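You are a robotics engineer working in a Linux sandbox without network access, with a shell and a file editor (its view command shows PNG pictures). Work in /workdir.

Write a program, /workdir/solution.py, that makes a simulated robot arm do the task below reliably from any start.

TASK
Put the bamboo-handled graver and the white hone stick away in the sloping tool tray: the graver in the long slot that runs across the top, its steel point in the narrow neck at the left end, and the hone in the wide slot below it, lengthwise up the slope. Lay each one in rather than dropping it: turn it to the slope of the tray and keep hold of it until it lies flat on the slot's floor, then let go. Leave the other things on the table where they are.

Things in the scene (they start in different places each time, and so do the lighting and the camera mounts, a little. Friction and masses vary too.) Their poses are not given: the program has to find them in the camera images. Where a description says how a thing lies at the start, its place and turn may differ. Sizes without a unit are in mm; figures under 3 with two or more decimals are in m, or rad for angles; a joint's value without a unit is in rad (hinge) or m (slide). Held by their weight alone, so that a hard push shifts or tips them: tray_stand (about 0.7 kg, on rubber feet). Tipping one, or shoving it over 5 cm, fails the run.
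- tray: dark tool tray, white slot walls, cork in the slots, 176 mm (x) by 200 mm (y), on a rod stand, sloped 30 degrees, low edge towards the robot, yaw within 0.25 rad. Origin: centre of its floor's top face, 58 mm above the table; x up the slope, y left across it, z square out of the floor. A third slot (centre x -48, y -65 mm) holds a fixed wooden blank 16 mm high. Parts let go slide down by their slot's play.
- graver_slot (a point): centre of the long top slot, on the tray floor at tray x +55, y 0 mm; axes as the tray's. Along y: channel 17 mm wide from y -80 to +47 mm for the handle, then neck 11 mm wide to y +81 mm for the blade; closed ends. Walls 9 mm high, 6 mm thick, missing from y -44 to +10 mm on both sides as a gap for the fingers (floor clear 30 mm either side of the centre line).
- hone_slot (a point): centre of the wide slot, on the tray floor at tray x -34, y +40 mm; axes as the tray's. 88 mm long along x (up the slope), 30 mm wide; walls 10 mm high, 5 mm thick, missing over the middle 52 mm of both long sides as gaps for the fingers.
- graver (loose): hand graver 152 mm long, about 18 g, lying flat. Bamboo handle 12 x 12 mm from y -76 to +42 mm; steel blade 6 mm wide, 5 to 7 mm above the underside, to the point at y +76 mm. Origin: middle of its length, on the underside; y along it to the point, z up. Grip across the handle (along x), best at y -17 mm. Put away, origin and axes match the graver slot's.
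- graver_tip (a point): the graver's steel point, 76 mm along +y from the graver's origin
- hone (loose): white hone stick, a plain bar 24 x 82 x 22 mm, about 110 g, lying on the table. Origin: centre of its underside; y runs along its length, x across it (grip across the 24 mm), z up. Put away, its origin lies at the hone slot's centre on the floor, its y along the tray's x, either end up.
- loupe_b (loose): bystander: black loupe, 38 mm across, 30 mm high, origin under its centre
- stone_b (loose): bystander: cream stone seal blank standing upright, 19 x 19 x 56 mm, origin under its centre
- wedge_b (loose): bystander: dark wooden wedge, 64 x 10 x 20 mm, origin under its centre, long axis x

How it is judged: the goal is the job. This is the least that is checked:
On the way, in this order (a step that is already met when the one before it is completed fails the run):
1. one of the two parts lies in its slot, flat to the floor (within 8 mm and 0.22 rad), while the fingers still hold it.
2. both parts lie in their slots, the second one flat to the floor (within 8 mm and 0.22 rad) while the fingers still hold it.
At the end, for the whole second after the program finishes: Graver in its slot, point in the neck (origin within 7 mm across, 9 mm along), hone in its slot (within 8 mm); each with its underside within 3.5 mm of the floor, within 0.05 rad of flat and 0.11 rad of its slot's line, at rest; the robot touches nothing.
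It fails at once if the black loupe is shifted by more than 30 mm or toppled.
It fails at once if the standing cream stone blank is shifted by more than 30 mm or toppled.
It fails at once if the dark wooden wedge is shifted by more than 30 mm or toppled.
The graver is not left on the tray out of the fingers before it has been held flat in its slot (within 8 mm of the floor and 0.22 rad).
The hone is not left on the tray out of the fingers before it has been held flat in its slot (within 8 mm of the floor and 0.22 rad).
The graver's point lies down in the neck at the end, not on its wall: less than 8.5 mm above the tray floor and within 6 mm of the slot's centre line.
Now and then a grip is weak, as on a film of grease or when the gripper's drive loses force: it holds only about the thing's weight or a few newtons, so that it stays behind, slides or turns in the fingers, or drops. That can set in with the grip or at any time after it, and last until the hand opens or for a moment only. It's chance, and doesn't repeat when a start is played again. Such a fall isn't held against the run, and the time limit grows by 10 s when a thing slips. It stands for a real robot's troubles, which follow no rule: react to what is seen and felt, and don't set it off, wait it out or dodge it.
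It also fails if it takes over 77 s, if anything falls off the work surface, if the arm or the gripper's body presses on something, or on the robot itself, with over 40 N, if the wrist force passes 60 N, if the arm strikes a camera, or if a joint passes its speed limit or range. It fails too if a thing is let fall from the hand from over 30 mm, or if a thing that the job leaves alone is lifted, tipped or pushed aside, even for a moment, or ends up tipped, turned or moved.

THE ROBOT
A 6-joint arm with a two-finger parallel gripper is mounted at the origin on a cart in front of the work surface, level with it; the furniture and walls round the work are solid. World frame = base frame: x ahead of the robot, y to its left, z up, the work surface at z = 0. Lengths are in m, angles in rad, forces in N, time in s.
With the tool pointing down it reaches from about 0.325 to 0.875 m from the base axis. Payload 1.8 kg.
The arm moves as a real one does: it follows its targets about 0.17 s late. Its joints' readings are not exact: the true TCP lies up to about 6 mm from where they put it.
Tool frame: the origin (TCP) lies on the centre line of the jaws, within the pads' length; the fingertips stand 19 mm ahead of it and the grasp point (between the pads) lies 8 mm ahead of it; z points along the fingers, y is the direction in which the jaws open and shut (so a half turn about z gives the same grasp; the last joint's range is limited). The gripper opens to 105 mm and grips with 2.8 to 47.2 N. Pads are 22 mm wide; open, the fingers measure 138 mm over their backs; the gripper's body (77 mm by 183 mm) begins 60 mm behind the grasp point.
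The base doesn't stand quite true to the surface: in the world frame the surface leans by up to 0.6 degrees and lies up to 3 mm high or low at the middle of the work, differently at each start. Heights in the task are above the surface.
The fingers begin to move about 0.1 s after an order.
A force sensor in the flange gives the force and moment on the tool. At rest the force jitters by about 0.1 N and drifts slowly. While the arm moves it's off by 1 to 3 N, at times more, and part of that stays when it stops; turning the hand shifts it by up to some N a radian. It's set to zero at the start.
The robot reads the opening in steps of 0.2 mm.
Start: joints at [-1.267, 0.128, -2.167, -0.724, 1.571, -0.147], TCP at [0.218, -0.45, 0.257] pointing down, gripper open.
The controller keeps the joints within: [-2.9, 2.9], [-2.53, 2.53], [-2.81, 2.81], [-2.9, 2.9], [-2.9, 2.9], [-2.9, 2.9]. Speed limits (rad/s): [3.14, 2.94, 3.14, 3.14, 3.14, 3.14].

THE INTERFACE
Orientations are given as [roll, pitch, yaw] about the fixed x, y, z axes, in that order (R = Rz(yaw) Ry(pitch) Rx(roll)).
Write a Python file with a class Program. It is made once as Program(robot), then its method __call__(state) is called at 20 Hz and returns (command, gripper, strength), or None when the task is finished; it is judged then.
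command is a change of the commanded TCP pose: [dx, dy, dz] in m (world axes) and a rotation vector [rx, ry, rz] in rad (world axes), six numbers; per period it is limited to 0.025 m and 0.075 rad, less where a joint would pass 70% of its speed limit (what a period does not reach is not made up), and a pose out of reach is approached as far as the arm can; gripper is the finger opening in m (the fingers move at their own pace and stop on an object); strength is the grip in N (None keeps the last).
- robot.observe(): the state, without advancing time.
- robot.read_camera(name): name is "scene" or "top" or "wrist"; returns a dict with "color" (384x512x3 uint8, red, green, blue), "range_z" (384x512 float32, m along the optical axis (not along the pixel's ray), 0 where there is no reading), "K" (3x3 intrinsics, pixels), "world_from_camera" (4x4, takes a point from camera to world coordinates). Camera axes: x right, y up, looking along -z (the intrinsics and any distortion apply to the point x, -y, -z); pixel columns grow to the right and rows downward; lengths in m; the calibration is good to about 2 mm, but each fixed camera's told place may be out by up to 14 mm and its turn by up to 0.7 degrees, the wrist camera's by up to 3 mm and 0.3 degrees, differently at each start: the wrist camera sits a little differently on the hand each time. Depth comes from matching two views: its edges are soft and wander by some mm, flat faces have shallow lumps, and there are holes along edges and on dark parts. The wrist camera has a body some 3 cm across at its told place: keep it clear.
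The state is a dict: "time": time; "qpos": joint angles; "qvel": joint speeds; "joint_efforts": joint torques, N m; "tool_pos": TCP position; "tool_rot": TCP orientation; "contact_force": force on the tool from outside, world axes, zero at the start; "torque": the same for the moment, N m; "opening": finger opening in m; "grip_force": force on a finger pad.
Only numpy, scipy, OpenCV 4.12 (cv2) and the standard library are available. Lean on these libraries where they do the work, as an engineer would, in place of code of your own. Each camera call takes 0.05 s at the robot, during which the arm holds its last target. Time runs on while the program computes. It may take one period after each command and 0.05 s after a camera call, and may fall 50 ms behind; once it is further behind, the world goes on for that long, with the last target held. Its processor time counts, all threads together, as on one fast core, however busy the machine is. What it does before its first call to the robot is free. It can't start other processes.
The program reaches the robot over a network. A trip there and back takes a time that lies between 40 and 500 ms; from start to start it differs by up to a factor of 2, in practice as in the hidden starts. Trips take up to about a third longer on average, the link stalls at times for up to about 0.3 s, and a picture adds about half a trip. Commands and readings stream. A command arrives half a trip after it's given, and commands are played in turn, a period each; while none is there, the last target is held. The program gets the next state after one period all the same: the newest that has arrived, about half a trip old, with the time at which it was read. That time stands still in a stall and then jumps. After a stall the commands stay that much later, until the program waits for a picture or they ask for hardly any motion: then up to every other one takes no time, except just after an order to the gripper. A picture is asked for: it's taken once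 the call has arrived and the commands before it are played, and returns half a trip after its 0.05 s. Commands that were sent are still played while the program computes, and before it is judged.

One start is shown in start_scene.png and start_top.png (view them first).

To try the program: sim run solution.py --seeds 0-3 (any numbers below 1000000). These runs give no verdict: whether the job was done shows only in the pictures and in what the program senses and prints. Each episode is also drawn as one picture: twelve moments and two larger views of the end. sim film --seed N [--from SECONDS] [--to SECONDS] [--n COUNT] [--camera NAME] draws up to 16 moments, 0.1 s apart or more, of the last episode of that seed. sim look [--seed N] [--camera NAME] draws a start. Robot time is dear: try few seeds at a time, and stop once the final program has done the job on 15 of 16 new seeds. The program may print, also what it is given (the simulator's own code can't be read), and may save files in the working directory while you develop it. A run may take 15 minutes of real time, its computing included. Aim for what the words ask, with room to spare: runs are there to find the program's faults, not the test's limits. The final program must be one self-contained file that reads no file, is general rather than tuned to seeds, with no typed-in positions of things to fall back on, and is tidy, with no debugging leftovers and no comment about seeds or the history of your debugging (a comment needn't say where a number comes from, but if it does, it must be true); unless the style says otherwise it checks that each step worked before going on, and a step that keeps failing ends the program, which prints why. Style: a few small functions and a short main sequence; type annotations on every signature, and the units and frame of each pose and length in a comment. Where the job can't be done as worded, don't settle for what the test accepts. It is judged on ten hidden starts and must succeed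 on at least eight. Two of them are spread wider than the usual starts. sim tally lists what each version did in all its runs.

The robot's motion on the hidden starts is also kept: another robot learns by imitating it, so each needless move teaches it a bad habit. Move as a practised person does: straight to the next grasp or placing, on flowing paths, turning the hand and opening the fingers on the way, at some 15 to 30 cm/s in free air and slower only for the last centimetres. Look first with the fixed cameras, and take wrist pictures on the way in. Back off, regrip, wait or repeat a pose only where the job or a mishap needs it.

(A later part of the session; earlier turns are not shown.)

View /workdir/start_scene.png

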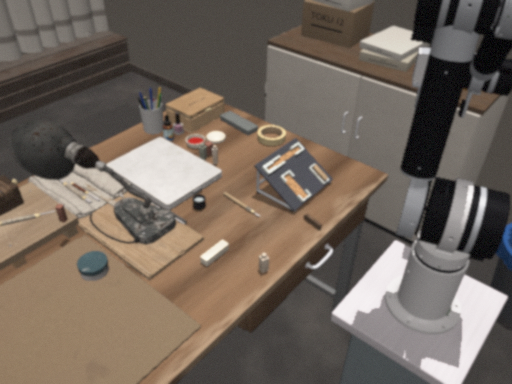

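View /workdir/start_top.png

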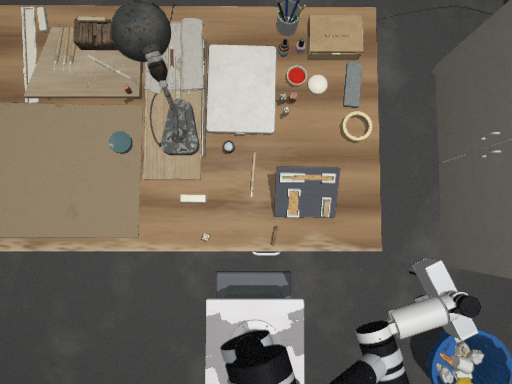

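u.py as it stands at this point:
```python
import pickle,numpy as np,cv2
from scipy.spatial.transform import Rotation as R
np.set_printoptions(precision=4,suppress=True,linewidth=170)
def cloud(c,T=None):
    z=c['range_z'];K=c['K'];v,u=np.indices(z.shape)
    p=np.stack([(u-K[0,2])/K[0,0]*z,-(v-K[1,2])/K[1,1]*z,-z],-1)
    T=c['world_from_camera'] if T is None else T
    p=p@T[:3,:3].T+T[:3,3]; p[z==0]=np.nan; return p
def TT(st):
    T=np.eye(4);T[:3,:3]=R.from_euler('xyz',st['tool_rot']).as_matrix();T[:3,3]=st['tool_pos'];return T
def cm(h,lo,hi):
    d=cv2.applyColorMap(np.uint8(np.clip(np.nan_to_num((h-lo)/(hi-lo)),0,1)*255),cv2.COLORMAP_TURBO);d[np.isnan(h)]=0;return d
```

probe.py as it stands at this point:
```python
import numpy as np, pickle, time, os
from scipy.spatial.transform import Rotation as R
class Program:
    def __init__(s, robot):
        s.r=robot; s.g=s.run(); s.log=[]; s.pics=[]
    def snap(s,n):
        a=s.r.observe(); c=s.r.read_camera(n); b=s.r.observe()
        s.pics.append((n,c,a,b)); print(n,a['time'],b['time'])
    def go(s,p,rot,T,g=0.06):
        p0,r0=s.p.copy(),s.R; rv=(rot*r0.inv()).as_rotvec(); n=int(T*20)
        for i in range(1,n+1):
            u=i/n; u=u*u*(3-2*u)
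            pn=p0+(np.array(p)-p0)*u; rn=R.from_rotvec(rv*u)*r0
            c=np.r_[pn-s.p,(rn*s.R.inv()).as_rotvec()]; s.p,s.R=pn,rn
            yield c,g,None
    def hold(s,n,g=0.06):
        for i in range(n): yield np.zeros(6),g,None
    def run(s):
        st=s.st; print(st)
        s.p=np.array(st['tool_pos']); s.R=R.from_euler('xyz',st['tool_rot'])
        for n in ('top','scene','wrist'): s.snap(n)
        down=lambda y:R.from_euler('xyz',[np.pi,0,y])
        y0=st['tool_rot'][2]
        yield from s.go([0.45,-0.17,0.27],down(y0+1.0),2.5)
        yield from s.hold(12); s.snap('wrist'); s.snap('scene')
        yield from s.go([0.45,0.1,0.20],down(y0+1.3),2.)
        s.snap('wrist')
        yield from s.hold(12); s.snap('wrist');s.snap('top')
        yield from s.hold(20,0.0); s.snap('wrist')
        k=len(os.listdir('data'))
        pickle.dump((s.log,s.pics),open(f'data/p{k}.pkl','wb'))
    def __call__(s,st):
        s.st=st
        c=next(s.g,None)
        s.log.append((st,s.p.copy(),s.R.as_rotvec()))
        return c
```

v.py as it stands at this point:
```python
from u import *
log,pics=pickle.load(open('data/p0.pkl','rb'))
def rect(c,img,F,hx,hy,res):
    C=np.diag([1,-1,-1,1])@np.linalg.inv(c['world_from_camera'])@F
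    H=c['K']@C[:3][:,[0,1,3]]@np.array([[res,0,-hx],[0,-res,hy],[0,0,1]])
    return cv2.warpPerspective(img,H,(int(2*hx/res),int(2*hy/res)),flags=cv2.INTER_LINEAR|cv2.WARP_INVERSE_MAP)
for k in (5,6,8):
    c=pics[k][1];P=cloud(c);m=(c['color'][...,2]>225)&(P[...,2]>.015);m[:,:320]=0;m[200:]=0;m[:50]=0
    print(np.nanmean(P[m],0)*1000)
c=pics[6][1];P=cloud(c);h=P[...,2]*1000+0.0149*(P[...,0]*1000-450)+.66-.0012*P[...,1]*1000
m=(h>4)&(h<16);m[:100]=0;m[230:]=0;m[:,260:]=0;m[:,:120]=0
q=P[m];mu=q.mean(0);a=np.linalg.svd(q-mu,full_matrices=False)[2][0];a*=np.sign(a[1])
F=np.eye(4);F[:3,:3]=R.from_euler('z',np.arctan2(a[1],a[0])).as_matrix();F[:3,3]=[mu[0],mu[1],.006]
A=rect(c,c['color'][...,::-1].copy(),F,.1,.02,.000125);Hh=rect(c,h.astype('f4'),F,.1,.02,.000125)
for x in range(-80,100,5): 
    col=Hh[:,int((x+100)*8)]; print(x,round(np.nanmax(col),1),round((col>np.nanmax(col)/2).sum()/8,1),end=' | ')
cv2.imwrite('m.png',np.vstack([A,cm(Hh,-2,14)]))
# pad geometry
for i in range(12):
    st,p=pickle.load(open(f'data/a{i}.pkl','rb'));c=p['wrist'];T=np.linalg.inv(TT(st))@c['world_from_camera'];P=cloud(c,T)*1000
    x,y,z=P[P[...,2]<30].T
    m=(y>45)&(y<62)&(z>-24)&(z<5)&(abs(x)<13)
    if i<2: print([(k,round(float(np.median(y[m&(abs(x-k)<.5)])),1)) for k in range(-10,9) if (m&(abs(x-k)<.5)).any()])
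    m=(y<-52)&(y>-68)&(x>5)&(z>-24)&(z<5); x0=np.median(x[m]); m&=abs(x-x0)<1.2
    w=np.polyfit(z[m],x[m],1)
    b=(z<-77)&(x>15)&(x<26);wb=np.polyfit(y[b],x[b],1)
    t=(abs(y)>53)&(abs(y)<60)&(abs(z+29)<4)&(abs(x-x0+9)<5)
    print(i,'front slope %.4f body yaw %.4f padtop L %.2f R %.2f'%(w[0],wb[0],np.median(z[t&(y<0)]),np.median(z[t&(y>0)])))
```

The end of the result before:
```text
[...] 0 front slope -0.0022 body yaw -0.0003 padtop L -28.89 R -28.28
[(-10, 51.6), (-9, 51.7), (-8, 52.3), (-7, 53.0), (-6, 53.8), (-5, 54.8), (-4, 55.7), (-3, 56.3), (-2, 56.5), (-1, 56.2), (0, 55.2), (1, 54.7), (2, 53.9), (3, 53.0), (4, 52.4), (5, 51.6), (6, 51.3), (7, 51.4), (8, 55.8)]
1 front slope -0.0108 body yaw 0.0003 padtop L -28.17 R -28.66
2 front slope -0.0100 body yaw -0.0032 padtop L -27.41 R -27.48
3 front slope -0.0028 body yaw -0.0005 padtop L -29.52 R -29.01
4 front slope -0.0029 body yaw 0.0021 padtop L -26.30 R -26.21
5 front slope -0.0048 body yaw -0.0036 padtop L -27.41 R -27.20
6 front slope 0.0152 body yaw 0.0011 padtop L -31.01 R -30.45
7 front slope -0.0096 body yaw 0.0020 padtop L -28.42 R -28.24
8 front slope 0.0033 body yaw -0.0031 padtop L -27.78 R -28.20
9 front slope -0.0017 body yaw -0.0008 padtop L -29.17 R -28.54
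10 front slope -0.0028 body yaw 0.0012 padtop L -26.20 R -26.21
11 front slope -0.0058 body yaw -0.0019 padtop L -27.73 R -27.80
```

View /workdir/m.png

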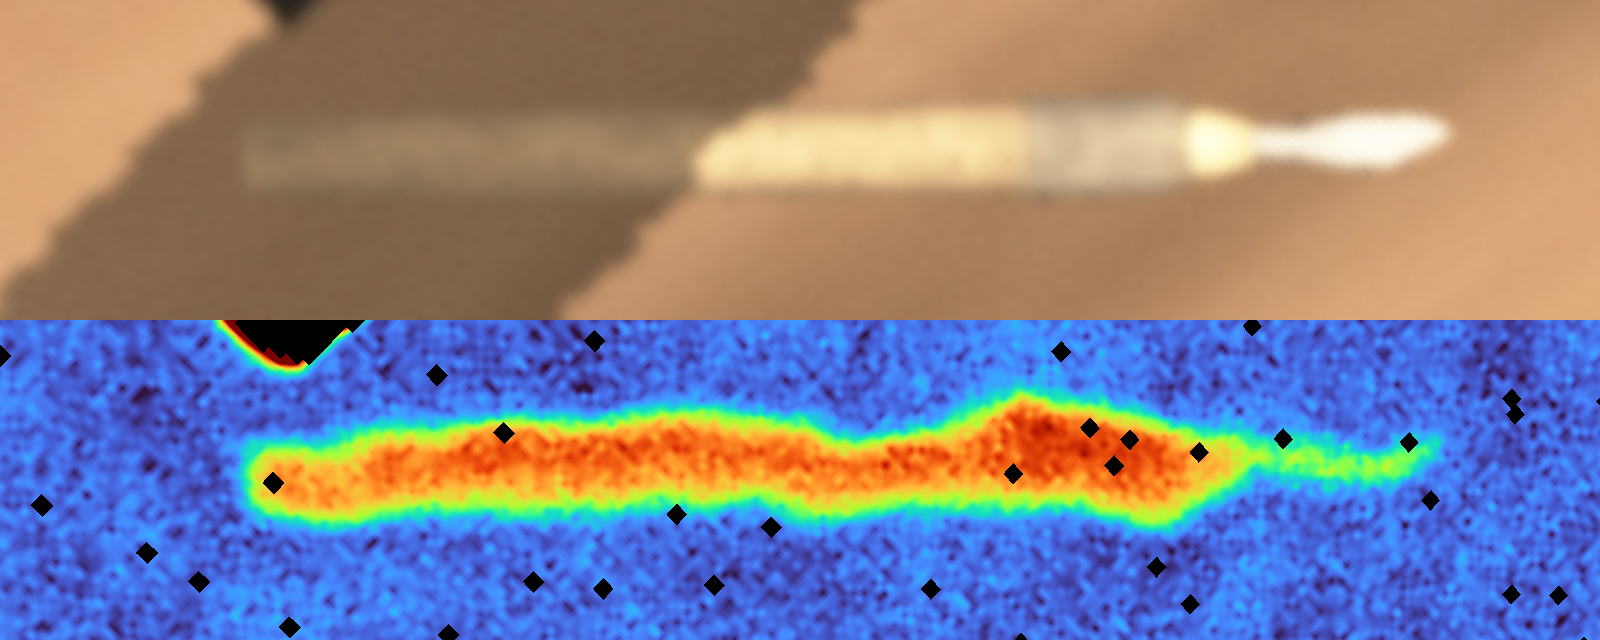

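```bash
cd /workdir; python3 - <<'E'
s=open('probe.py').read()
a=s.index("        yield from s.go([0.45,-0.17"); b=s.index("        k=len(")
s=s[:a]+'''        tilt=R.from_euler('z',0.2)*R.from_euler('y',-np.pi/6)
        n=tilt.apply([0,0,1]); o=np.array([0.545,-0.245,0.058])
        yield from s.go(o+n*0.16+tilt.apply([-.02,0,0]),tilt*down(0),2.5)
        yield from s.hold(8); s.snap('wrist')
        yield from s.go(o+n*0.09+tilt.apply([.055,-.017,0]),tilt*down(np.pi/2),2.)
        yield from s.hold(8); s.snap('wrist')
        yield from s.go([0.42,-0.04,0.16],down(0),2.,0.03)
        yield from s.hold(8,.03); s.snap('wrist')
        yield from s.go([0.42,-0.04,0.026],down(0),1.2,0.03)
        yield from s.hold(12,.03); s.snap('wrist')
        f0=s.st['contact_force'][2]
        for i in range(80):
            if s.st['contact_force'][2]-f0>4: break
            s.p=s.p+[0,0,-.0002]
            yield np.array([0,0,-.0002,0,0,0]),.03,None
        yield from s.hold(12,.03)
        yield from s.go([0.42,-0.04,0.08],down(0),.8,0.03)
'''+s[b:].replace("f'data/p{k}.pkl'","'data/q1.pkl'")
open('probe3.py','w').write(s)
E
sim run probe3.py --seeds 1 | grep -E "seed|peaks"; cat > v.py <<'E'
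from u import *
from scipy.optimize import least_squares
log,pics=pickle.load(open('data/q1.pkl','rb'))
for st,p,r in log:
    if st['time']>9: print(round(st['time'],3),st['tool_pos']*1000,p*1000,st['contact_force'])
L=log+pickle.load(open('data/p0.pkl','rb'))[0]
Q=np.array([l[0]['qpos'] for l in L]);P=np.array([l[0]['tool_pos'] for l in L]);Z=R.from_euler('xyz',[l[0]['tool_rot'] for l in L]).apply([0,0,1])
def fk(w,Q,Z):
    a=Q[:,1];b=a-Q[:,2];c=b+Q[:,3]
    r=w[1]*np.sin(a)+w[2]*np.sin(b)+w[3]*np.sin(c)+w[6];z=w[0]+w[1]*np.cos(a)+w[2]*np.cos(b)+w[3]*np.cos(c)
    return np.c_[r*np.cos(Q[:,0])-w[4]*np.sin(Q[:,0]),r*np.sin(Q[:,0])+w[4]*np.cos(Q[:,0]),z]+w[5]*Z
s=least_squares(lambda w:(fk(w,Q,Z)-P).ravel(),np.ones(7)*.2);print(s.x,np.abs(s.fun).max())
for n,c,a,b in pics[3:]:print(b['qpos'])
rows=[]
for n,c,a,b in pics[3:7]:
    P=cloud(c)*1000; 
    rows.append(np.vstack([c['color'][...,::-1],cm(-c['range_z'],-.33,-.15)]))
    m=abs(P[...,2])<6; m&=np.hypot(P[...,0]-450,P[...,1]+40)<80
    if m.sum()>100:
        q=P[m];print(np.linalg.lstsq(np.c_[q[:,:2]-[420,-40],np.ones(len(q))],q[:,2],rcond=None)[0])
cv2.imwrite('m.png',np.hstack(rows))
E
python3 v.py
```

View /workdir/m.png

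```text
seed 1: ran (16.55 s)
  peaks (forces smoothed over 0.04 s; joint_speed as a share of its limit): {'wrist_N': 33.4, 'joint_speed': 0.51}
seed 1 drawn, picture: /workdir/pics/film_14_1.png
9.05 [420.492  -40.7859 160.8051] [420.     -40.     157.3634] [ 2.1906  5.1867 -0.0235]
9.083 [420.4443 -40.7544 160.8407] [420.     -40.     154.2422] [ 2.101   5.172  -0.0127]
9.142 [420.378  -40.7202 160.8721] [420.     -40.     150.0741] [2.3434 5.3501 0.1295]
9.2 [420.2693 -40.6645 160.8196] [420.     -40.     144.9754] [ 2.1977  5.2661 -0.0027]
9.25 [420.0753 -40.6083 160.6997] [420.     -40.     139.0625] [2.5899 5.4128 0.1531]
9.3 [419.6466 -40.4865 160.3955] [420.     -40.     132.4517] [2.3987 5.4746 0.5281]
9.342 [419.5368 -40.4417 160.1243] [420.     -40.     125.2593] [1.5881 5.1738 0.1284]
9.4 [420.471  -40.6795 159.2379] [420.     -40.     117.6016] [1.8963 5.3812 0.4263]
9.45 [420.9395 -40.8125 156.3814] [420.     -40.     109.5949] [1.873  5.4064 0.943 ]
9.5 [420.9339 -40.8156 151.8068] [420.     -40.     101.3556] [1.9483 5.4081 0.2705]
9.55 [420.8922 -40.8017 146.2909] [420. -40.  93.] [2.3764 5.8758 0.7414]
9.6 [420.921  -40.7959 140.1054] [420.     -40.      84.6444] [1.9096 5.7747 0.8903]
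9.65 [420.9877 -40.8349 133.3371] [420.     -40.      76.4051] [2.3352 4.7895 0.4896]
9.7 [421.0608 -40.8536 126.0424] [420.     -40.      68.3984] [2.2801 5.2061 0.9164]
9.733 [421.0696 -40.8609 120.9012] [420.     -40.      60.7407] [2.3163 5.1723 0.7432]
9.775 [421.0951 -40.8568 114.2597] [420.     -40.      53.5483] [1.563  4.9749 0.9862]
9.85 [421.0707 -40.8608 101.8491] [420.     -40.      46.9375] [1.8899 5.0737 0.7971]
9.9 [421.0301 -40.844   93.4393] [420.     -40.      41.0246] [1.8422 5.0012 0.2061]
9.95 [420.9144 -40.8056  84.9972] [420.     -40.      35.9259] [ 1.9526  5.2098 -0.2584]
10.0 [420.7454 -40.7629  76.6865] [420.     -40.      31.7578] [2.8288 5.6386 0.0825]
10.05 [420.156  -40.6088  68.5052] [420.     -40.      28.6366] [3.2328 5.7219 1.0612]
10.1 [419.1662 -40.314   60.592 ] [420.     -40.      26.6785] [ 2.8358  5.3513 -0.0982]
10.133 [418.3884 -40.1153  55.5842] [420. -40.  26.] [2.5981 5.0435 0.3784]
10.192 [416.7026 -39.6365  47.3768] [420. -40.  26.] [2.3362 6.0527 0.5987]
10.242 [415.2117 -39.2279  41.1519] [420. -40.  26.] [1.7504 5.333  0.5713]
10.3 [414.5354 -39.0516  35.2293] [420. -40.  26.] [ 2.8797  4.8121 -0.1803]
10.342 [414.4307 -39.0096  31.9278] [420. -40.  26.] [ 2.7289  4.8986 -0.1095]
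10.4 [414.6788 -39.079   28.6601] [420. -40.  26.] [ 2.1759  5.5217 -0.4012]
10.442 [415.4212 -39.2865  27.4726] [420. -40.  26.] [2.1995 5.2898 0.5208]
10.483 [416.3614 -39.5408  27.0152] [420. -40.  26.] [2.3446 5.356  0.2905]
10.55 [417.8448 -39.9624  27.2012] [420. -40.  26.] [ 2.1795  5.2205 -0.1855]
10.6 [418.7598 -40.2157  27.6186] [420. -40.  26.] [ 2.5521  5.2257 -0.0958]
10.633 [419.2402 -40.3404  27.8657] [420. -40.  26.] [ 2.1495  5.3455 -0.324 ]
10.7 [419.8054 -40.5001  28.0453] [420. -40.  26.] [1.9713 5.2382 0.291 ]
10.75 [419.9997 -40.5632  27.9687] [420. -40.  26.] [2.1535 5.479  0.0744]
10.8 [420.0693 -40.5738  27.7825] [420.  -40.   25.8] [1.7597 5.2537 0.025 ]
11.075 [420.0669 -40.561   27.0122] [420.  -40.   25.6] [ 2.189   5.1989 -0.0126]
11.108 [420.0615 -40.5723  26.9782] [420.  -40.   25.4] [2.2992 5.5665 0.1805]
11.167 [420.0924 -40.5913  26.9502] [420.  -40.   25.2] [2.5039 5.0339 0.0506]
11.217 [420.1262 -40.583   26.949 ] [420. -40.  25.] [2.2659 5.4864 0.4598]
11.275 [420.1556 -40.6014  26.9014] [420.  -40.   24.8] [ 1.924   5.4525 -0.0659]
11.317 [420.1795 -40.5916  26.8377] [420.  -40.   24.6] [2.2275 5.4047 0.2813]
11.367 [420.1869 -40.604   26.7065] [420.  -40.   24.4] [2.2991 5.3453 0.0853]
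11.425 [420.1758 -40.5898  26.4772] [420.  -40.   24.2] [ 2.4837  5.4685 -0.0889]
11.458 [420.1772 -40.6106  26.3391] [420. -40.  24.] [2.1086 5.3345 0.2166]
11.525 [420.1569 -40.5991  26.0313] [420.  -40.   23.8] [ 2.0723  5.2417 -0.0971]
11.567 [420.1161 -40.5849  25.8287] [420.  -40.   23.6] [ 2.1171  5.1342 -0.3624]
11.625 [420.1078 -40.5918  25.5843] [420.  -40.   23.4] [ 2.0968  5.1396 -0.1489]
11.675 [420.1706 -40.4641  25.4046] [420.  -40.   23.2] [2.3327 4.8681 0.1261]
11.717 [420.1417 -40.4589  25.224 ] [420. -40.  23.] [2.1561 4.8442 0.0927]
11.775 [420.166  -40.4618  25.0041] [420.  -40.   22.8] [ 2.2712  5.3888 -0.0257]
11.817 [420.1646 -40.4625  24.836 ] [420.  -40.   22.6] [ 2.0834  5.0254 -0.0769]
11.875 [420.1672 -40.4713  24.6195] [420.  -40.   22.4] [2.0754 5.065  0.0908]
11.917 [420.1872 -40.4721  24.4602] [420.  -40.   22.2] [1.7237 5.2443 0.0654]
11.967 [420.1813 -40.4673  24.2642] [420. -40.  22.] [2.2871 4.8399 0.116 ]
12.025 [420.174  -40.4713  24.0219] [420.  -40.   21.8] [2.3209 4.8487 0.0111]
12.075 [420.1807 -40.4629  23.8292] [420.  -40.   21.6] [ 2.0818  5.0722 -0.0823]
12.117 [420.1607 -40.4639  23.6506] [420.  -40.   21.4] [2.1216 5.0639 0.2122]
12.175 [420.1806 -40.4663  23.4249] [420.  -40.   21.2] [1.8008 4.9825 0.1087]
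12.217 [420.1756 -40.4671  23.2583] [420. -40.  21.] [2.3941 5.1928 0.2443]
12.275 [420.182  -40.463   23.0389] [420.  -40.   20.8] [2.1229 5.0346 0.0869]
12.325 [420.1971 -40.4641  22.8381] [420.  -40.   20.6] [2.34   5.1824 0.2466]
12.375 [420.193  -40.4587  22.6344] [420.  -40.   20.4] [2.0324 4.9345 0.0881]
12.417 [420.1778 -40.4737  22.4651] [420.  -40.   20.2] [2.0386 4.7352 0.5594]
12.467 [420.1693 -40.4562  22.25  ] [420. -40.  20.] [2.0899 5.1851 0.6182]
12.517 [420.1587 -40.4702  22.0566] [420.  -40.   19.8] [1.7991 5.3583 0.7376]
12.558 [420.1897 -40.4204  21.8992] [420.  -40.   19.6] [2.2617 4.913  0.3713]
12.625 [420.2307 -40.0763  21.6359] [420.  -40.   19.4] [2.0378 5.4488 0.5263]
12.667 [420.236 -39.947  21.473] [420.  -40.   19.2] [1.8991 5.4352 0.6398]
12.725 [420.2244 -39.9015  21.2282] [420. -40.  19.] [1.8393 5.2868 0.4416]
12.775 [420.231  -39.9114  21.0284] [420.  -40.   18.8] [1.8847 5.4196 0.4434]
12.817 [420.2298 -39.8965  20.8571] [420.  -40.   18.6] [2.0871 5.4068 0.4966]
12.875 [420.226  -39.9058  20.6205] [420.  -40.   18.4] [2.0561 5.5998 0.3593]
12.925 [420.2353 -39.9037  20.4289] [420.  -40.   18.2] [2.074  5.1136 0.543 ]
12.975 [420.2399 -39.9071  20.2377] [420. -40.  18.] [2.2514 5.1176 0.2779]
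13.025 [420.2375 -39.906   20.0326] [420.  -40.   17.8] [1.7297 5.4078 0.6048]
13.075 [420.2323 -39.9175  19.8338] [420.  -40.   17.6] [1.8524 5.7128 0.6021]
13.125 [420.2389 -39.9183  19.636 ] [420.  -40.   17.4] [2.2567 5.5511 0.6793]
13.175 [420.2322 -39.9012  19.4355] [420.  -40.   17.2] [1.9342 5.2742 0.288 ]
13.225 [420.2292 -39.9066  19.2254] [420. -40.  17.] [1.9457 5.1768 0.2463]
13.275 [420.2419 -39.9009  19.0423] [420.  -40.   16.8] [1.8077 5.2311 0.3361]
13.325 [420.2341 -39.9022  18.8259] [420.  -40.   16.6] [2.2693 5.431  0.2359]
13.375 [420.2366 -39.9057  18.6395] [420.  -40.   16.4] [2.0603 5.5627 0.5464]
13.425 [420.2429 -39.9088  18.4372] [420.  -40.   16.2] [2.2806 5.2307 0.148 ]
13.467 [420.2282 -39.8918  18.2586] [420. -40.  16.] [2.2781 5.2068 0.7188]
13.525 [420.2304 -39.9025  18.0323] [420.  -40.   15.8] [2.1866 5.3966 0.2059]
13.575 [420.223  -39.8986  17.8201] [420.  -40.   15.6] [1.9028 5.343  0.485 ]
13.617 [420.2364 -39.9056  17.6678] [420.  -40.   15.4] [2.0447 5.2527 0.1753]
13.675 [420.232  -39.8999  17.4389] [420.  -40.   15.2] [1.7789 5.1822 1.4875]
13.717 [420.2697 -39.9158  17.3891] [420.  -40.   15.2] [-0.9045  5.4661  4.9638]
13.775 [420.2888 -39.9116  17.3483] [420.  -40.   15.2] [-3.5136  6.3802  9.9387]
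13.825 [420.3118 -39.9148  17.3228] [420.  -40.   15.2] [-6.4557  6.6233 13.6884]
13.875 [420.3276 -39.9146  17.2934] [420.  -40.   15.2] [-9.1031  6.6161 18.1786]
13.925 [420.3131 -39.9145  17.2545] [420.  -40.   15.2] [-12.2789   7.4275  21.8458]
13.975 [420.343  -39.9152  17.2466] [420.  -40.   15.2] [-14.1624   7.164   25.408 ]
14.025 [420.3328 -39.9185  17.2335] [420.  -40.   15.2] [-15.6931   7.3545  26.814 ]
14.075 [420.345  -39.9228  17.2417] [420.  -40.   15.2] [-16.5504   8.076   27.7117]
14.125 [420.3456 -39.9256  17.2392] [420.  -40.   15.2] [-16.5193   7.973   27.6468]
14.167 [420.3536 -39.9295  17.2432] [420.  -40.   15.2] [-16.6271   7.5805  27.5216]
14.225 [420.3479 -39.9261  17.2368] [420.  -40.   15.2] [-16.7993   7.8495  27.3488]
14.275 [420.3417 -39.9191  17.2323] [420.  -40.   15.2] [-16.8861   8.0039  27.3514]
14.325 [420.3437 -39.92    17.232 ] [420.     -40.      15.9277] [-16.7681   7.9115  27.6811]
14.35 [420.3588 -39.9251  17.2381] [420.     -40.      17.9844] [-16.789    7.673   27.6529]
14.425 [420.3519 -39.9261  17.2385] [420.     -40.      21.1801] [-16.6352   7.7122  27.4249]
14.467 [420.3403 -39.9181  17.2433] [420.    -40.     25.325] [-17.0491   7.8713  27.4584]
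14.525 [420.3364 -39.9229  17.2338] [420.     -40.      30.2293] [-17.1379   7.8711  27.4891]
14.575 [420.3459 -39.924   17.2339] [420.     -40.      35.7031] [-16.8573   7.8596  27.6554]
14.625 [420.3366 -39.9241  17.2442] [420.     -40.      41.5566] [-16.8562   7.8023  26.9986]
14.675 [420.7134 -40.0315  17.5363] [420.  -40.   47.6] [3.2959 5.5039 0.1023]
14.717 [420.6205 -40.0246  18.2127] [420.     -40.      53.6434] [ 2.2599  5.156  -0.4153]
14.775 [421.1637 -40.1615  20.9768] [420.     -40.      59.4969] [ 2.3755  5.3084 -1.1699]
14.825 [422.574  -40.561   25.4326] [420.     -40.      64.9707] [ 2.7552  4.7743 -0.1015]
14.867 [423.3212 -40.7501  29.948 ] [420.    -40.     69.875] [ 1.8123  4.9354 -0.0087]
14.925 [423.8204 -40.8915  36.7878] [420.     -40.      74.0199] [ 1.8931  4.7583 -0.2037]
14.975 [424.1401 -40.9918  42.9091] [420.     -40.      77.2156] [2.281  4.9557 0.0699]
15.025 [424.4473 -41.068   49.1438] [420.     -40.      79.2723] [ 2.1698  4.3375 -0.1703]
15.075 [424.7509 -41.1495  55.3039] [420. -40.  80.] [2.4991 5.2254 0.2615]
[ 0.277   0.3937  0.3212  0.2038  0.0731  0.1972 -0.    ] 3.885780586188048e-16
[-0.8408  0.5264 -2.4467 -1.6884  2.0183 -0.9751]
[-0.692   0.7069 -2.1754 -1.6591  1.9727 -2.3921]
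[-0.2704  0.2539 -2.5277 -1.213   1.5704 -0.2708]
[-0.2705  0.8636 -2.5549 -1.8498  1.5709 -0.2703]
[-0.012   0.0053 -0.5843]
[-0.0138  0.0036  0.061 ]
[-0.0148  0.0036  0.1968]
```

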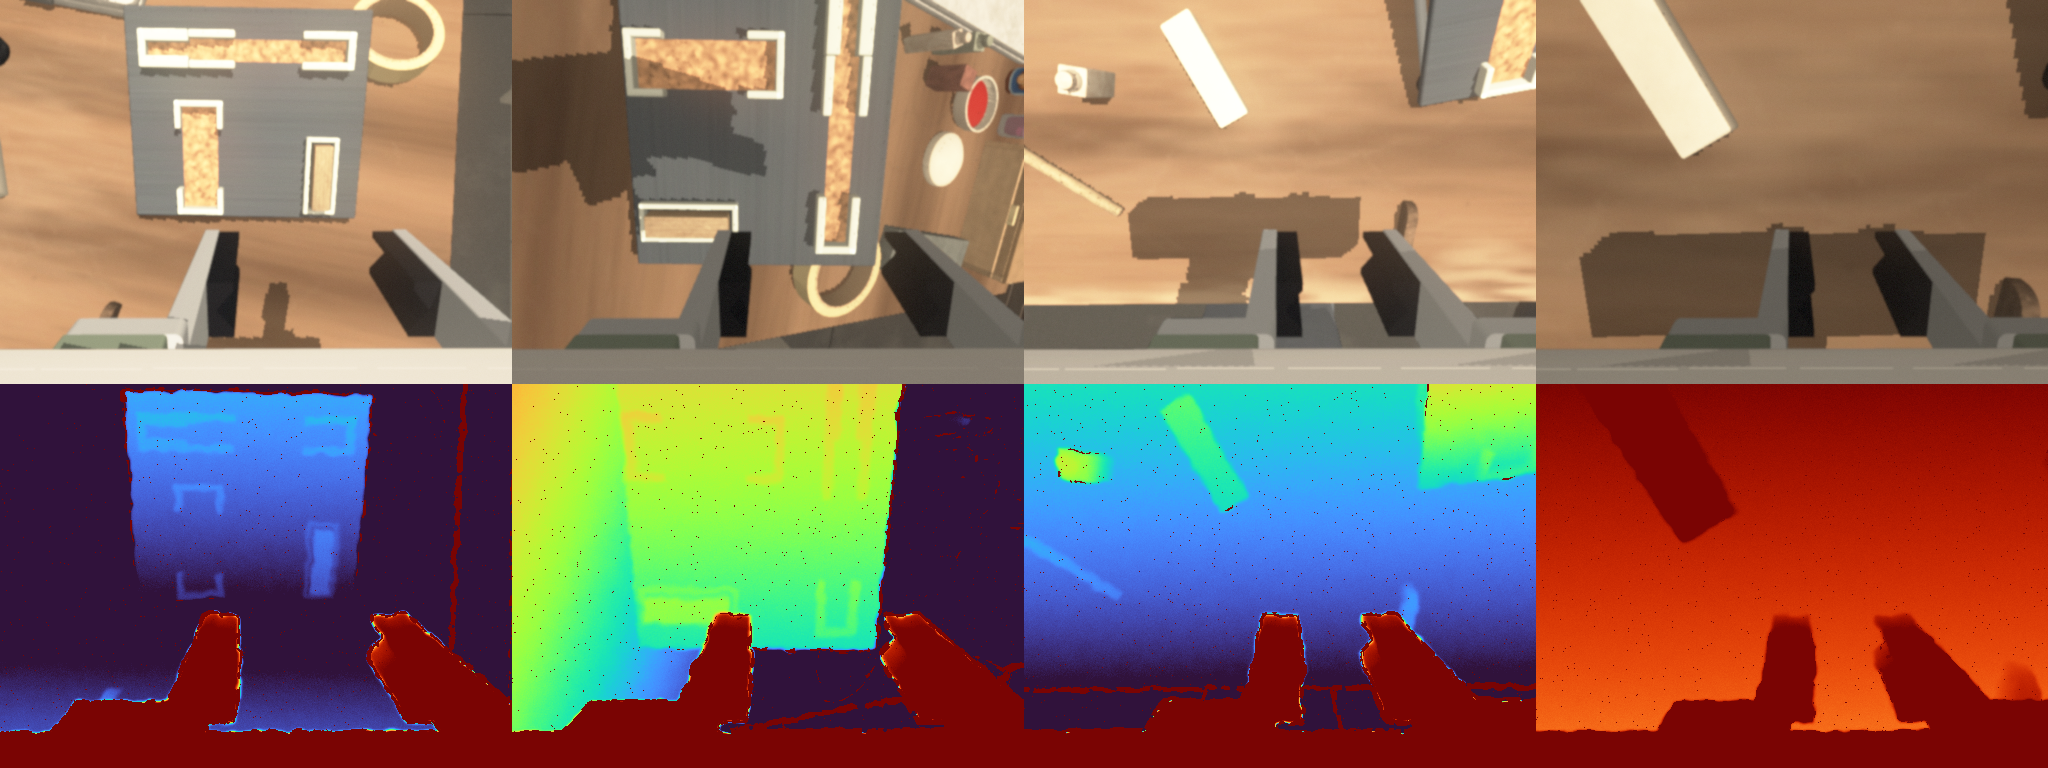

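```bash
cd /workdir; cat >> u.py <<'E'
def ik(p,Rm):
    z=Rm[:,2];w=p-0.1972*z;r=np.hypot(w[0],w[1]);q1=np.arctan2(w[1],w[0])-np.arcsin(0.0731/r)
    er=np.array([np.cos(q1),np.sin(q1),0]);et=np.array([-np.sin(q1),np.cos(q1),0])
    a5=np.cross(z,et);a5/=np.linalg.norm(a5);c=np.arctan2(a5@er,a5[2])
    w=w-0.2038*a5;X=w@er;Y=w[2]-.277
    q3=-np.arccos(np.clip((X*X+Y*Y-.3937**2-.3212**2)/(2*.3937*.3212),-1,1))
    q2=np.arctan2(X,Y)-np.arctan2(.3212*np.sin(-q3),.3937+.3212*np.cos(q3))
    return np.array([q1,q2,q3,c-(q2-q3),np.arccos(z@et),np.arctan2(Rm[:,1]@-a5,Rm[:,0]@a5)])
E
cat > v.py <<'E'
from u import *
log,pics=pickle.load(open('data/q1.pkl','rb'))
qc=np.array([ik(p,R.from_rotvec(r).as_matrix()) for st,p,r in log]);q=np.array([l[0]['qpos'] for l in log]);t=np.array([l[0]['time'] for l in log])
print(qc[0],q[0],qc[100],q[100])
for i in np.where((t>8.9)&(t<11))[0]: print(round(t[i],3),(qc[i]-qc[i-1])[1:4]*20,log[i][0]['qvel'][1:4],qc[i,1:4],q[i,1:4],log[i][0]['joint_efforts'][1:4])
tilt=R.from_euler('y',-np.pi/6)
for x in (.42,.46,.6):
  for y in (-.1,-.35):
    for yaw in(-.25,.25):
      T=R.from_euler('z',yaw)*tilt
      print(x,y,yaw,ik(np.array([x,y,.058])+T.apply([-.034,.04,.1]),(T*R.from_euler('x',np.pi)).as_matrix()),ik(np.array([x,y,.058])+T.apply([-.034,.04,.01]),(T*R.from_euler('x',np.pi)).as_matrix())[2],ik(np.array([x,y,.058])+T.apply([.055,-.017,.02]),(T*R.from_euler('xz',[np.pi,np.pi/2])).as_matrix())[5])
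for r in (.3,.325,.35):print(ik(np.array([r,0,.02]),np.diag([1,-1,-1])),ik(np.array([r,0,.1]),np.diag([1,-1,-1])))
def rect(c,img,F,hx,hy,res):
    C=np.diag([1,-1,-1,1])@np.linalg.inv(c['world_from_camera'])@F
    H=c['K']@C[:3][:,[0,1,3]]@np.array([[res,0,-hx],[0,-res,hy],[0,0,1]])
    return cv2.warpPerspective(img,H,(int(2*hx/res),int(2*hy/res)),flags=cv2.INTER_LINEAR|cv2.WARP_INVERSE_MAP)
c=pics[3][1];P=cloud(c);m=np.zeros((384,512),bool);m[75:95,140:350]=1;m[100:210,235:295]=1;m[20:200,140:165]=0;Q=P[m];Q=Q[np.isfinite(Q[:,0])]
mu=Q.mean(0);n=np.linalg.svd(Q-mu,full_matrices=False)[2][2];n*=np.sign(n[2]);y=np.cross([0,0,1],-n);y/=np.linalg.norm(y);F=np.eye(4);F[:3,:3]=np.c_[np.cross(y,n),y,n];print(n)
F[:3,3]=P[106,245]+n*.009
A=rect(c,c['color'][...,::-1].copy(),F,.11,.11,.00022);B=cm(rect(c,((P-mu)@n).astype('f4'),F,.11,.11,.00022),-.002,.017)
for k in range(-100,101,10):
    u=int(500+k/.22)
    for I in (A,B):
        I[u,::4]=0;I[::4,u]=0;cv2.putText(I,str(k),(u,990),0,.4,(0,0,255));cv2.putText(I,str(-k),(0,u),0,.4,(0,0,255))
cv2.imwrite('m.png',np.hstack([A,B]))
E
python3 v.py
```

View /workdir/m.png

```text
[-1.2662  0.1286 -2.1689 -0.725   1.5703 -0.1477] [-1.2667  0.1288 -2.1679 -0.7238  1.5708 -0.1467] [-0.6908  0.7101 -2.1772 -1.6647  1.1715 -2.3904] [-0.6954  0.7028 -2.1839 -1.6712  1.9777 -2.3495]
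9.05 [ 0.1629 -0.0424 -0.2053] [-0.0071 -0.0073  0.0029] [ 0.2655 -2.5318 -1.2265] [ 0.2534 -2.528  -1.2129] [-30.242   -0.1349  -0.6035]
9.083 [ 0.262  -0.0657 -0.3276] [-0.0087 -0.0021 -0.0024] [ 0.2786 -2.5351 -1.2428] [ 0.2532 -2.5281 -1.2128] [-30.361   -0.105   -0.6869]
9.142 [ 0.354  -0.0839 -0.438 ] [-0.0043 -0.0024  0.0025] [ 0.2963 -2.5393 -1.2647] [ 0.253  -2.5283 -1.2127] [-29.9844  -0.1138  -0.6285]
9.2 [ 0.4393 -0.0967 -0.536 ] [-0.0008 -0.0069 -0.0007] [ 0.3182 -2.5441 -1.2915] [ 0.2529 -2.5285 -1.2128] [-26.1429  -0.2959  -1.2957]
9.25 [ 0.5175 -0.1038 -0.6213] [ 0.0001 -0.0114 -0.0003] [ 0.3441 -2.5493 -1.3226] [ 0.2529 -2.5289 -1.2128] [-13.3492  -0.5541  -2.9   ]
9.3 [ 0.5879 -0.1052 -0.6931] [ 0.0073 -0.0227 -0.0017] [ 0.3735 -2.5546 -1.3573] [ 0.253  -2.5298 -1.2128] [ 9.4644 -0.8738 -6.5188]
9.342 [ 0.6497 -0.1011 -0.7508] [ 0.0708 -0.0392 -0.2009] [ 0.406  -2.5596 -1.3948] [ 0.2545 -2.5313 -1.2168] [24.3993 -0.7707 -7.1553]
9.4 [ 0.7016 -0.092  -0.7936] [ 0.2195 -0.0617 -0.3631] [ 0.4411 -2.5642 -1.4345] [ 0.2629 -2.5342 -1.234 ] [32.3451 -1.4271 -6.4728]
9.45 [ 0.7425 -0.0786 -0.8211] [ 0.3329 -0.0769 -0.4128] [ 0.4782 -2.5681 -1.4755] [ 0.2769 -2.5374 -1.2534] [27.7312 -1.6975 -6.5089]
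9.5 [ 0.7713 -0.0618 -0.8331] [ 0.4245 -0.0875 -0.4968] [ 0.5168 -2.5712 -1.5172] [ 0.296  -2.5416 -1.276 ] [24.6462 -1.731  -6.831 ]
9.55 [ 0.7871 -0.0426 -0.8297] [ 0.5011 -0.0975 -0.5814] [ 0.5561 -2.5734 -1.5587] [ 0.3192 -2.5463 -1.3031] [22.7431 -1.8091 -6.97  ]
9.6 [ 0.7895 -0.0222 -0.8117] [ 0.5701 -0.0965 -0.6535] [ 0.5956 -2.5745 -1.5993] [ 0.3461 -2.5511 -1.3342] [21.7272 -2.0817 -6.9744]
9.65 [ 0.7784 -0.0018 -0.7801] [ 0.6241 -0.0932 -0.7159] [ 0.6345 -2.5746 -1.6383] [ 0.376  -2.5559 -1.3685] [20.7108 -2.3836 -6.9867]
9.7 [ 0.754   0.0174 -0.7366] [ 0.6787 -0.088  -0.7588] [ 0.6722 -2.5737 -1.6751] [ 0.4088 -2.5605 -1.4055] [19.1124 -2.5596 -6.9746]
9.733 [ 0.717   0.0342 -0.6828] [ 0.7134 -0.0832 -0.7826] [ 0.708  -2.572  -1.7092] [ 0.4321 -2.5633 -1.4311] [17.9122 -2.7805 -7.0547]
9.775 [ 0.6683  0.0477 -0.6206] [ 0.7426 -0.0662 -0.7986] [ 0.7415 -2.5696 -1.7403] [ 0.4624 -2.5664 -1.4641] [15.8873 -2.9603 -7.0025]
9.85 [ 0.6087  0.057  -0.5517] [ 0.7727 -0.0431 -0.805 ] [ 0.7719 -2.5667 -1.7678] [ 0.5194 -2.5707 -1.5244] [11.5463 -3.3849 -6.9375]
9.9 [ 0.5392  0.0615 -0.4777] [ 0.7826 -0.0262 -0.7886] [ 0.7989 -2.5637 -1.7917] [ 0.5583 -2.5724 -1.5644] [ 8.2658 -3.8041 -6.8996]
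9.95 [ 0.4605  0.0609 -0.3996] [ 0.7753 -0.0065 -0.764 ] [ 0.8219 -2.5606 -1.8117] [ 0.5973 -2.5733 -1.6032] [ 4.7929 -4.107  -6.8289]
10.0 [ 0.3731  0.0551 -0.3181] [ 0.7542 -0.002  -0.7263] [ 0.8405 -2.5579 -1.8276] [ 0.6355 -2.5733 -1.6406] [ 1.1633 -3.6788 -6.701 ]
10.05 [ 0.2774  0.0444 -0.233 ] [ 0.7187 -0.0011 -0.6776] [ 0.8544 -2.5557 -1.8393] [ 0.6724 -2.5733 -1.6757] [-2.3738 -1.6878 -6.6469]
10.1 [ 0.1731  0.0292 -0.1439] [ 0.676   0.0007 -0.6181] [ 0.8631 -2.5542 -1.8465] [ 0.7074 -2.5733 -1.708 ] [-6.1281  1.2872 -6.6669]
10.133 [ 0.0598  0.0103 -0.0495] [ 0.6402  0.0012 -0.5692] [ 0.866  -2.5537 -1.8489] [ 0.7293 -2.5732 -1.728 ] [-8.4636  3.5034 -6.556 ]
10.192 [0. 0. 0.] [ 0.5625 -0.0012 -0.4992] [ 0.866  -2.5537 -1.8489] [ 0.7645 -2.5732 -1.7592] [-12.5783   7.7407  -6.5158]
10.242 [0. 0. 0.] [ 0.4904  0.0103 -0.4143] [ 0.866  -2.5537 -1.8489] [ 0.7909 -2.5731 -1.7822] [-16.0442  10.3136  -6.4483]
10.3 [0. 0. 0.] [ 0.3966  0.0475 -0.3295] [ 0.866  -2.5537 -1.8489] [ 0.8167 -2.571  -1.8039] [-20.151    8.5138  -6.2425]
10.342 [0. 0. 0.] [ 0.3123  0.0424 -0.2595] [ 0.866  -2.5537 -1.8489] [ 0.8313 -2.569  -1.8162] [-23.0841   7.8353  -6.1951]
10.4 [0. 0. 0.] [ 0.1986  0.0532 -0.1846] [ 0.866  -2.5537 -1.8489] [ 0.8464 -2.5662 -1.8291] [-24.8287   8.2707  -6.2385]
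10.442 [0. 0. 0.] [ 0.1269  0.0542 -0.1323] [ 0.866  -2.5537 -1.8489] [ 0.8532 -2.564  -1.8357] [-23.1089   7.8464  -6.1195]
10.483 [0. 0. 0.] [ 0.0666  0.0497 -0.0875] [ 0.866  -2.5537 -1.8489] [ 0.8571 -2.5619 -1.8402] [-18.9362   7.6017  -6.1671]
10.55 [0. 0. 0.] [ 0.0144  0.031  -0.0429] [ 0.866  -2.5537 -1.8489] [ 0.8595 -2.5595 -1.8447] [-11.5432   7.4255  -6.0939]
10.6 [0. 0. 0.] [ 0.0036  0.0198 -0.0298] [ 0.866  -2.5537 -1.8489] [ 0.8598 -2.5582 -1.8466] [-7.6463  7.4018 -6.031 ]
10.633 [0. 0. 0.] [ 0.0044  0.0131 -0.0213] [ 0.866  -2.5537 -1.8489] [ 0.8598 -2.5575 -1.8474] [-6.2542  7.4654 -6.0861]
10.7 [0. 0. 0.] [ 0.0056  0.0143 -0.0094] [ 0.866  -2.5537 -1.8489] [ 0.8601 -2.5566 -1.8484] [-5.3594  7.5409 -6.0473]
10.75 [0. 0. 0.] [ 0.0149  0.0106 -0.0057] [ 0.866  -2.5537 -1.8489] [ 0.8606 -2.5561 -1.8488] [-5.8501  7.5231 -5.9951]
10.8 [ 0.0176  0.0031 -0.0145] [ 0.0128  0.0073 -0.0011] [ 0.8669 -2.5535 -1.8497] [ 0.8613 -2.5557 -1.8491] [-6.4712  7.5678 -6.0334]
0.42 -0.1 -0.25 [-0.354   1.699  -2.9206 -3.57    1.5189 -0.0902] -2.622044751725937 -1.7667640616245606
0.42 -0.1 0.25 [-0.7023  2.228  -3.1416 -4.1219  1.1512 -0.8829] -2.726508364567151 -2.2844210022491716
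0.42 -0.35 -0.25 [-1.0024  0.9492 -2.6577 -2.435   1.2221 -0.6812] -2.4276999670413173 -2.176340365838133
0.42 -0.35 0.25 [-1.1532  0.6088 -2.5543 -1.6882  1.0553 -1.3779] -2.447261766544627 -2.7154883558830067
0.46 -0.1 -0.25 [-0.3057  1.3321 -2.8097 -3.094   1.543  -0.0482] -2.5379316635861104 -1.7268335500480871
0.46 -0.1 0.25 [-0.6113  1.3136 -2.9111 -3.0136  1.1817 -0.7897] -2.6301305561528325 -2.236407597457167
0.46 -0.35 -0.25 [-0.9159  0.9117 -2.5588 -2.3259  1.2568 -0.5974] -2.334263565111204 -2.1181579714128462
0.46 -0.35 0.25 [-1.0704  0.6489 -2.4763 -1.6966  1.0651 -1.2836] -2.3559328908435764 -2.6506124533658806
0.6 -0.1 -0.25 [-0.2071  0.9314 -2.4009 -2.2847  1.5923  0.0372] -2.1729257855830064 -1.632253820798418
0.6 -0.1 0.25 [-0.4176  0.876  -2.465  -2.1959  1.2561 -0.599 ] -2.2485954421871903 -2.122196683039638
0.6 -0.35 -0.25 [-0.6915  0.8906 -2.187  -1.9878  1.3555 -0.3885] -1.9667092376629072 -1.961436833428363
0.6 -0.35 0.25 [-0.8387  0.7731 -2.1438 -1.6076  1.1118 -1.0273] -1.9928940457687072 -2.4729589079117376
[-0.2461  1.46   -2.9249 -2.8141  1.5708 -0.2461] [-0.2461  0.787  -2.994  -2.2103  1.5708 -0.2461]
[-0.2269  1.2316 -2.8448 -2.5056  1.5708 -0.2269] [-0.2269  0.6263 -2.8911 -1.9466  1.5708 -0.2269]
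[-0.2104  1.0866 -2.7674 -2.2832  1.5708 -0.2104] [-0.2104  0.5602 -2.8034 -1.7928  1.5708 -0.2104]
[-0.4817 -0.0925  0.8714]
```

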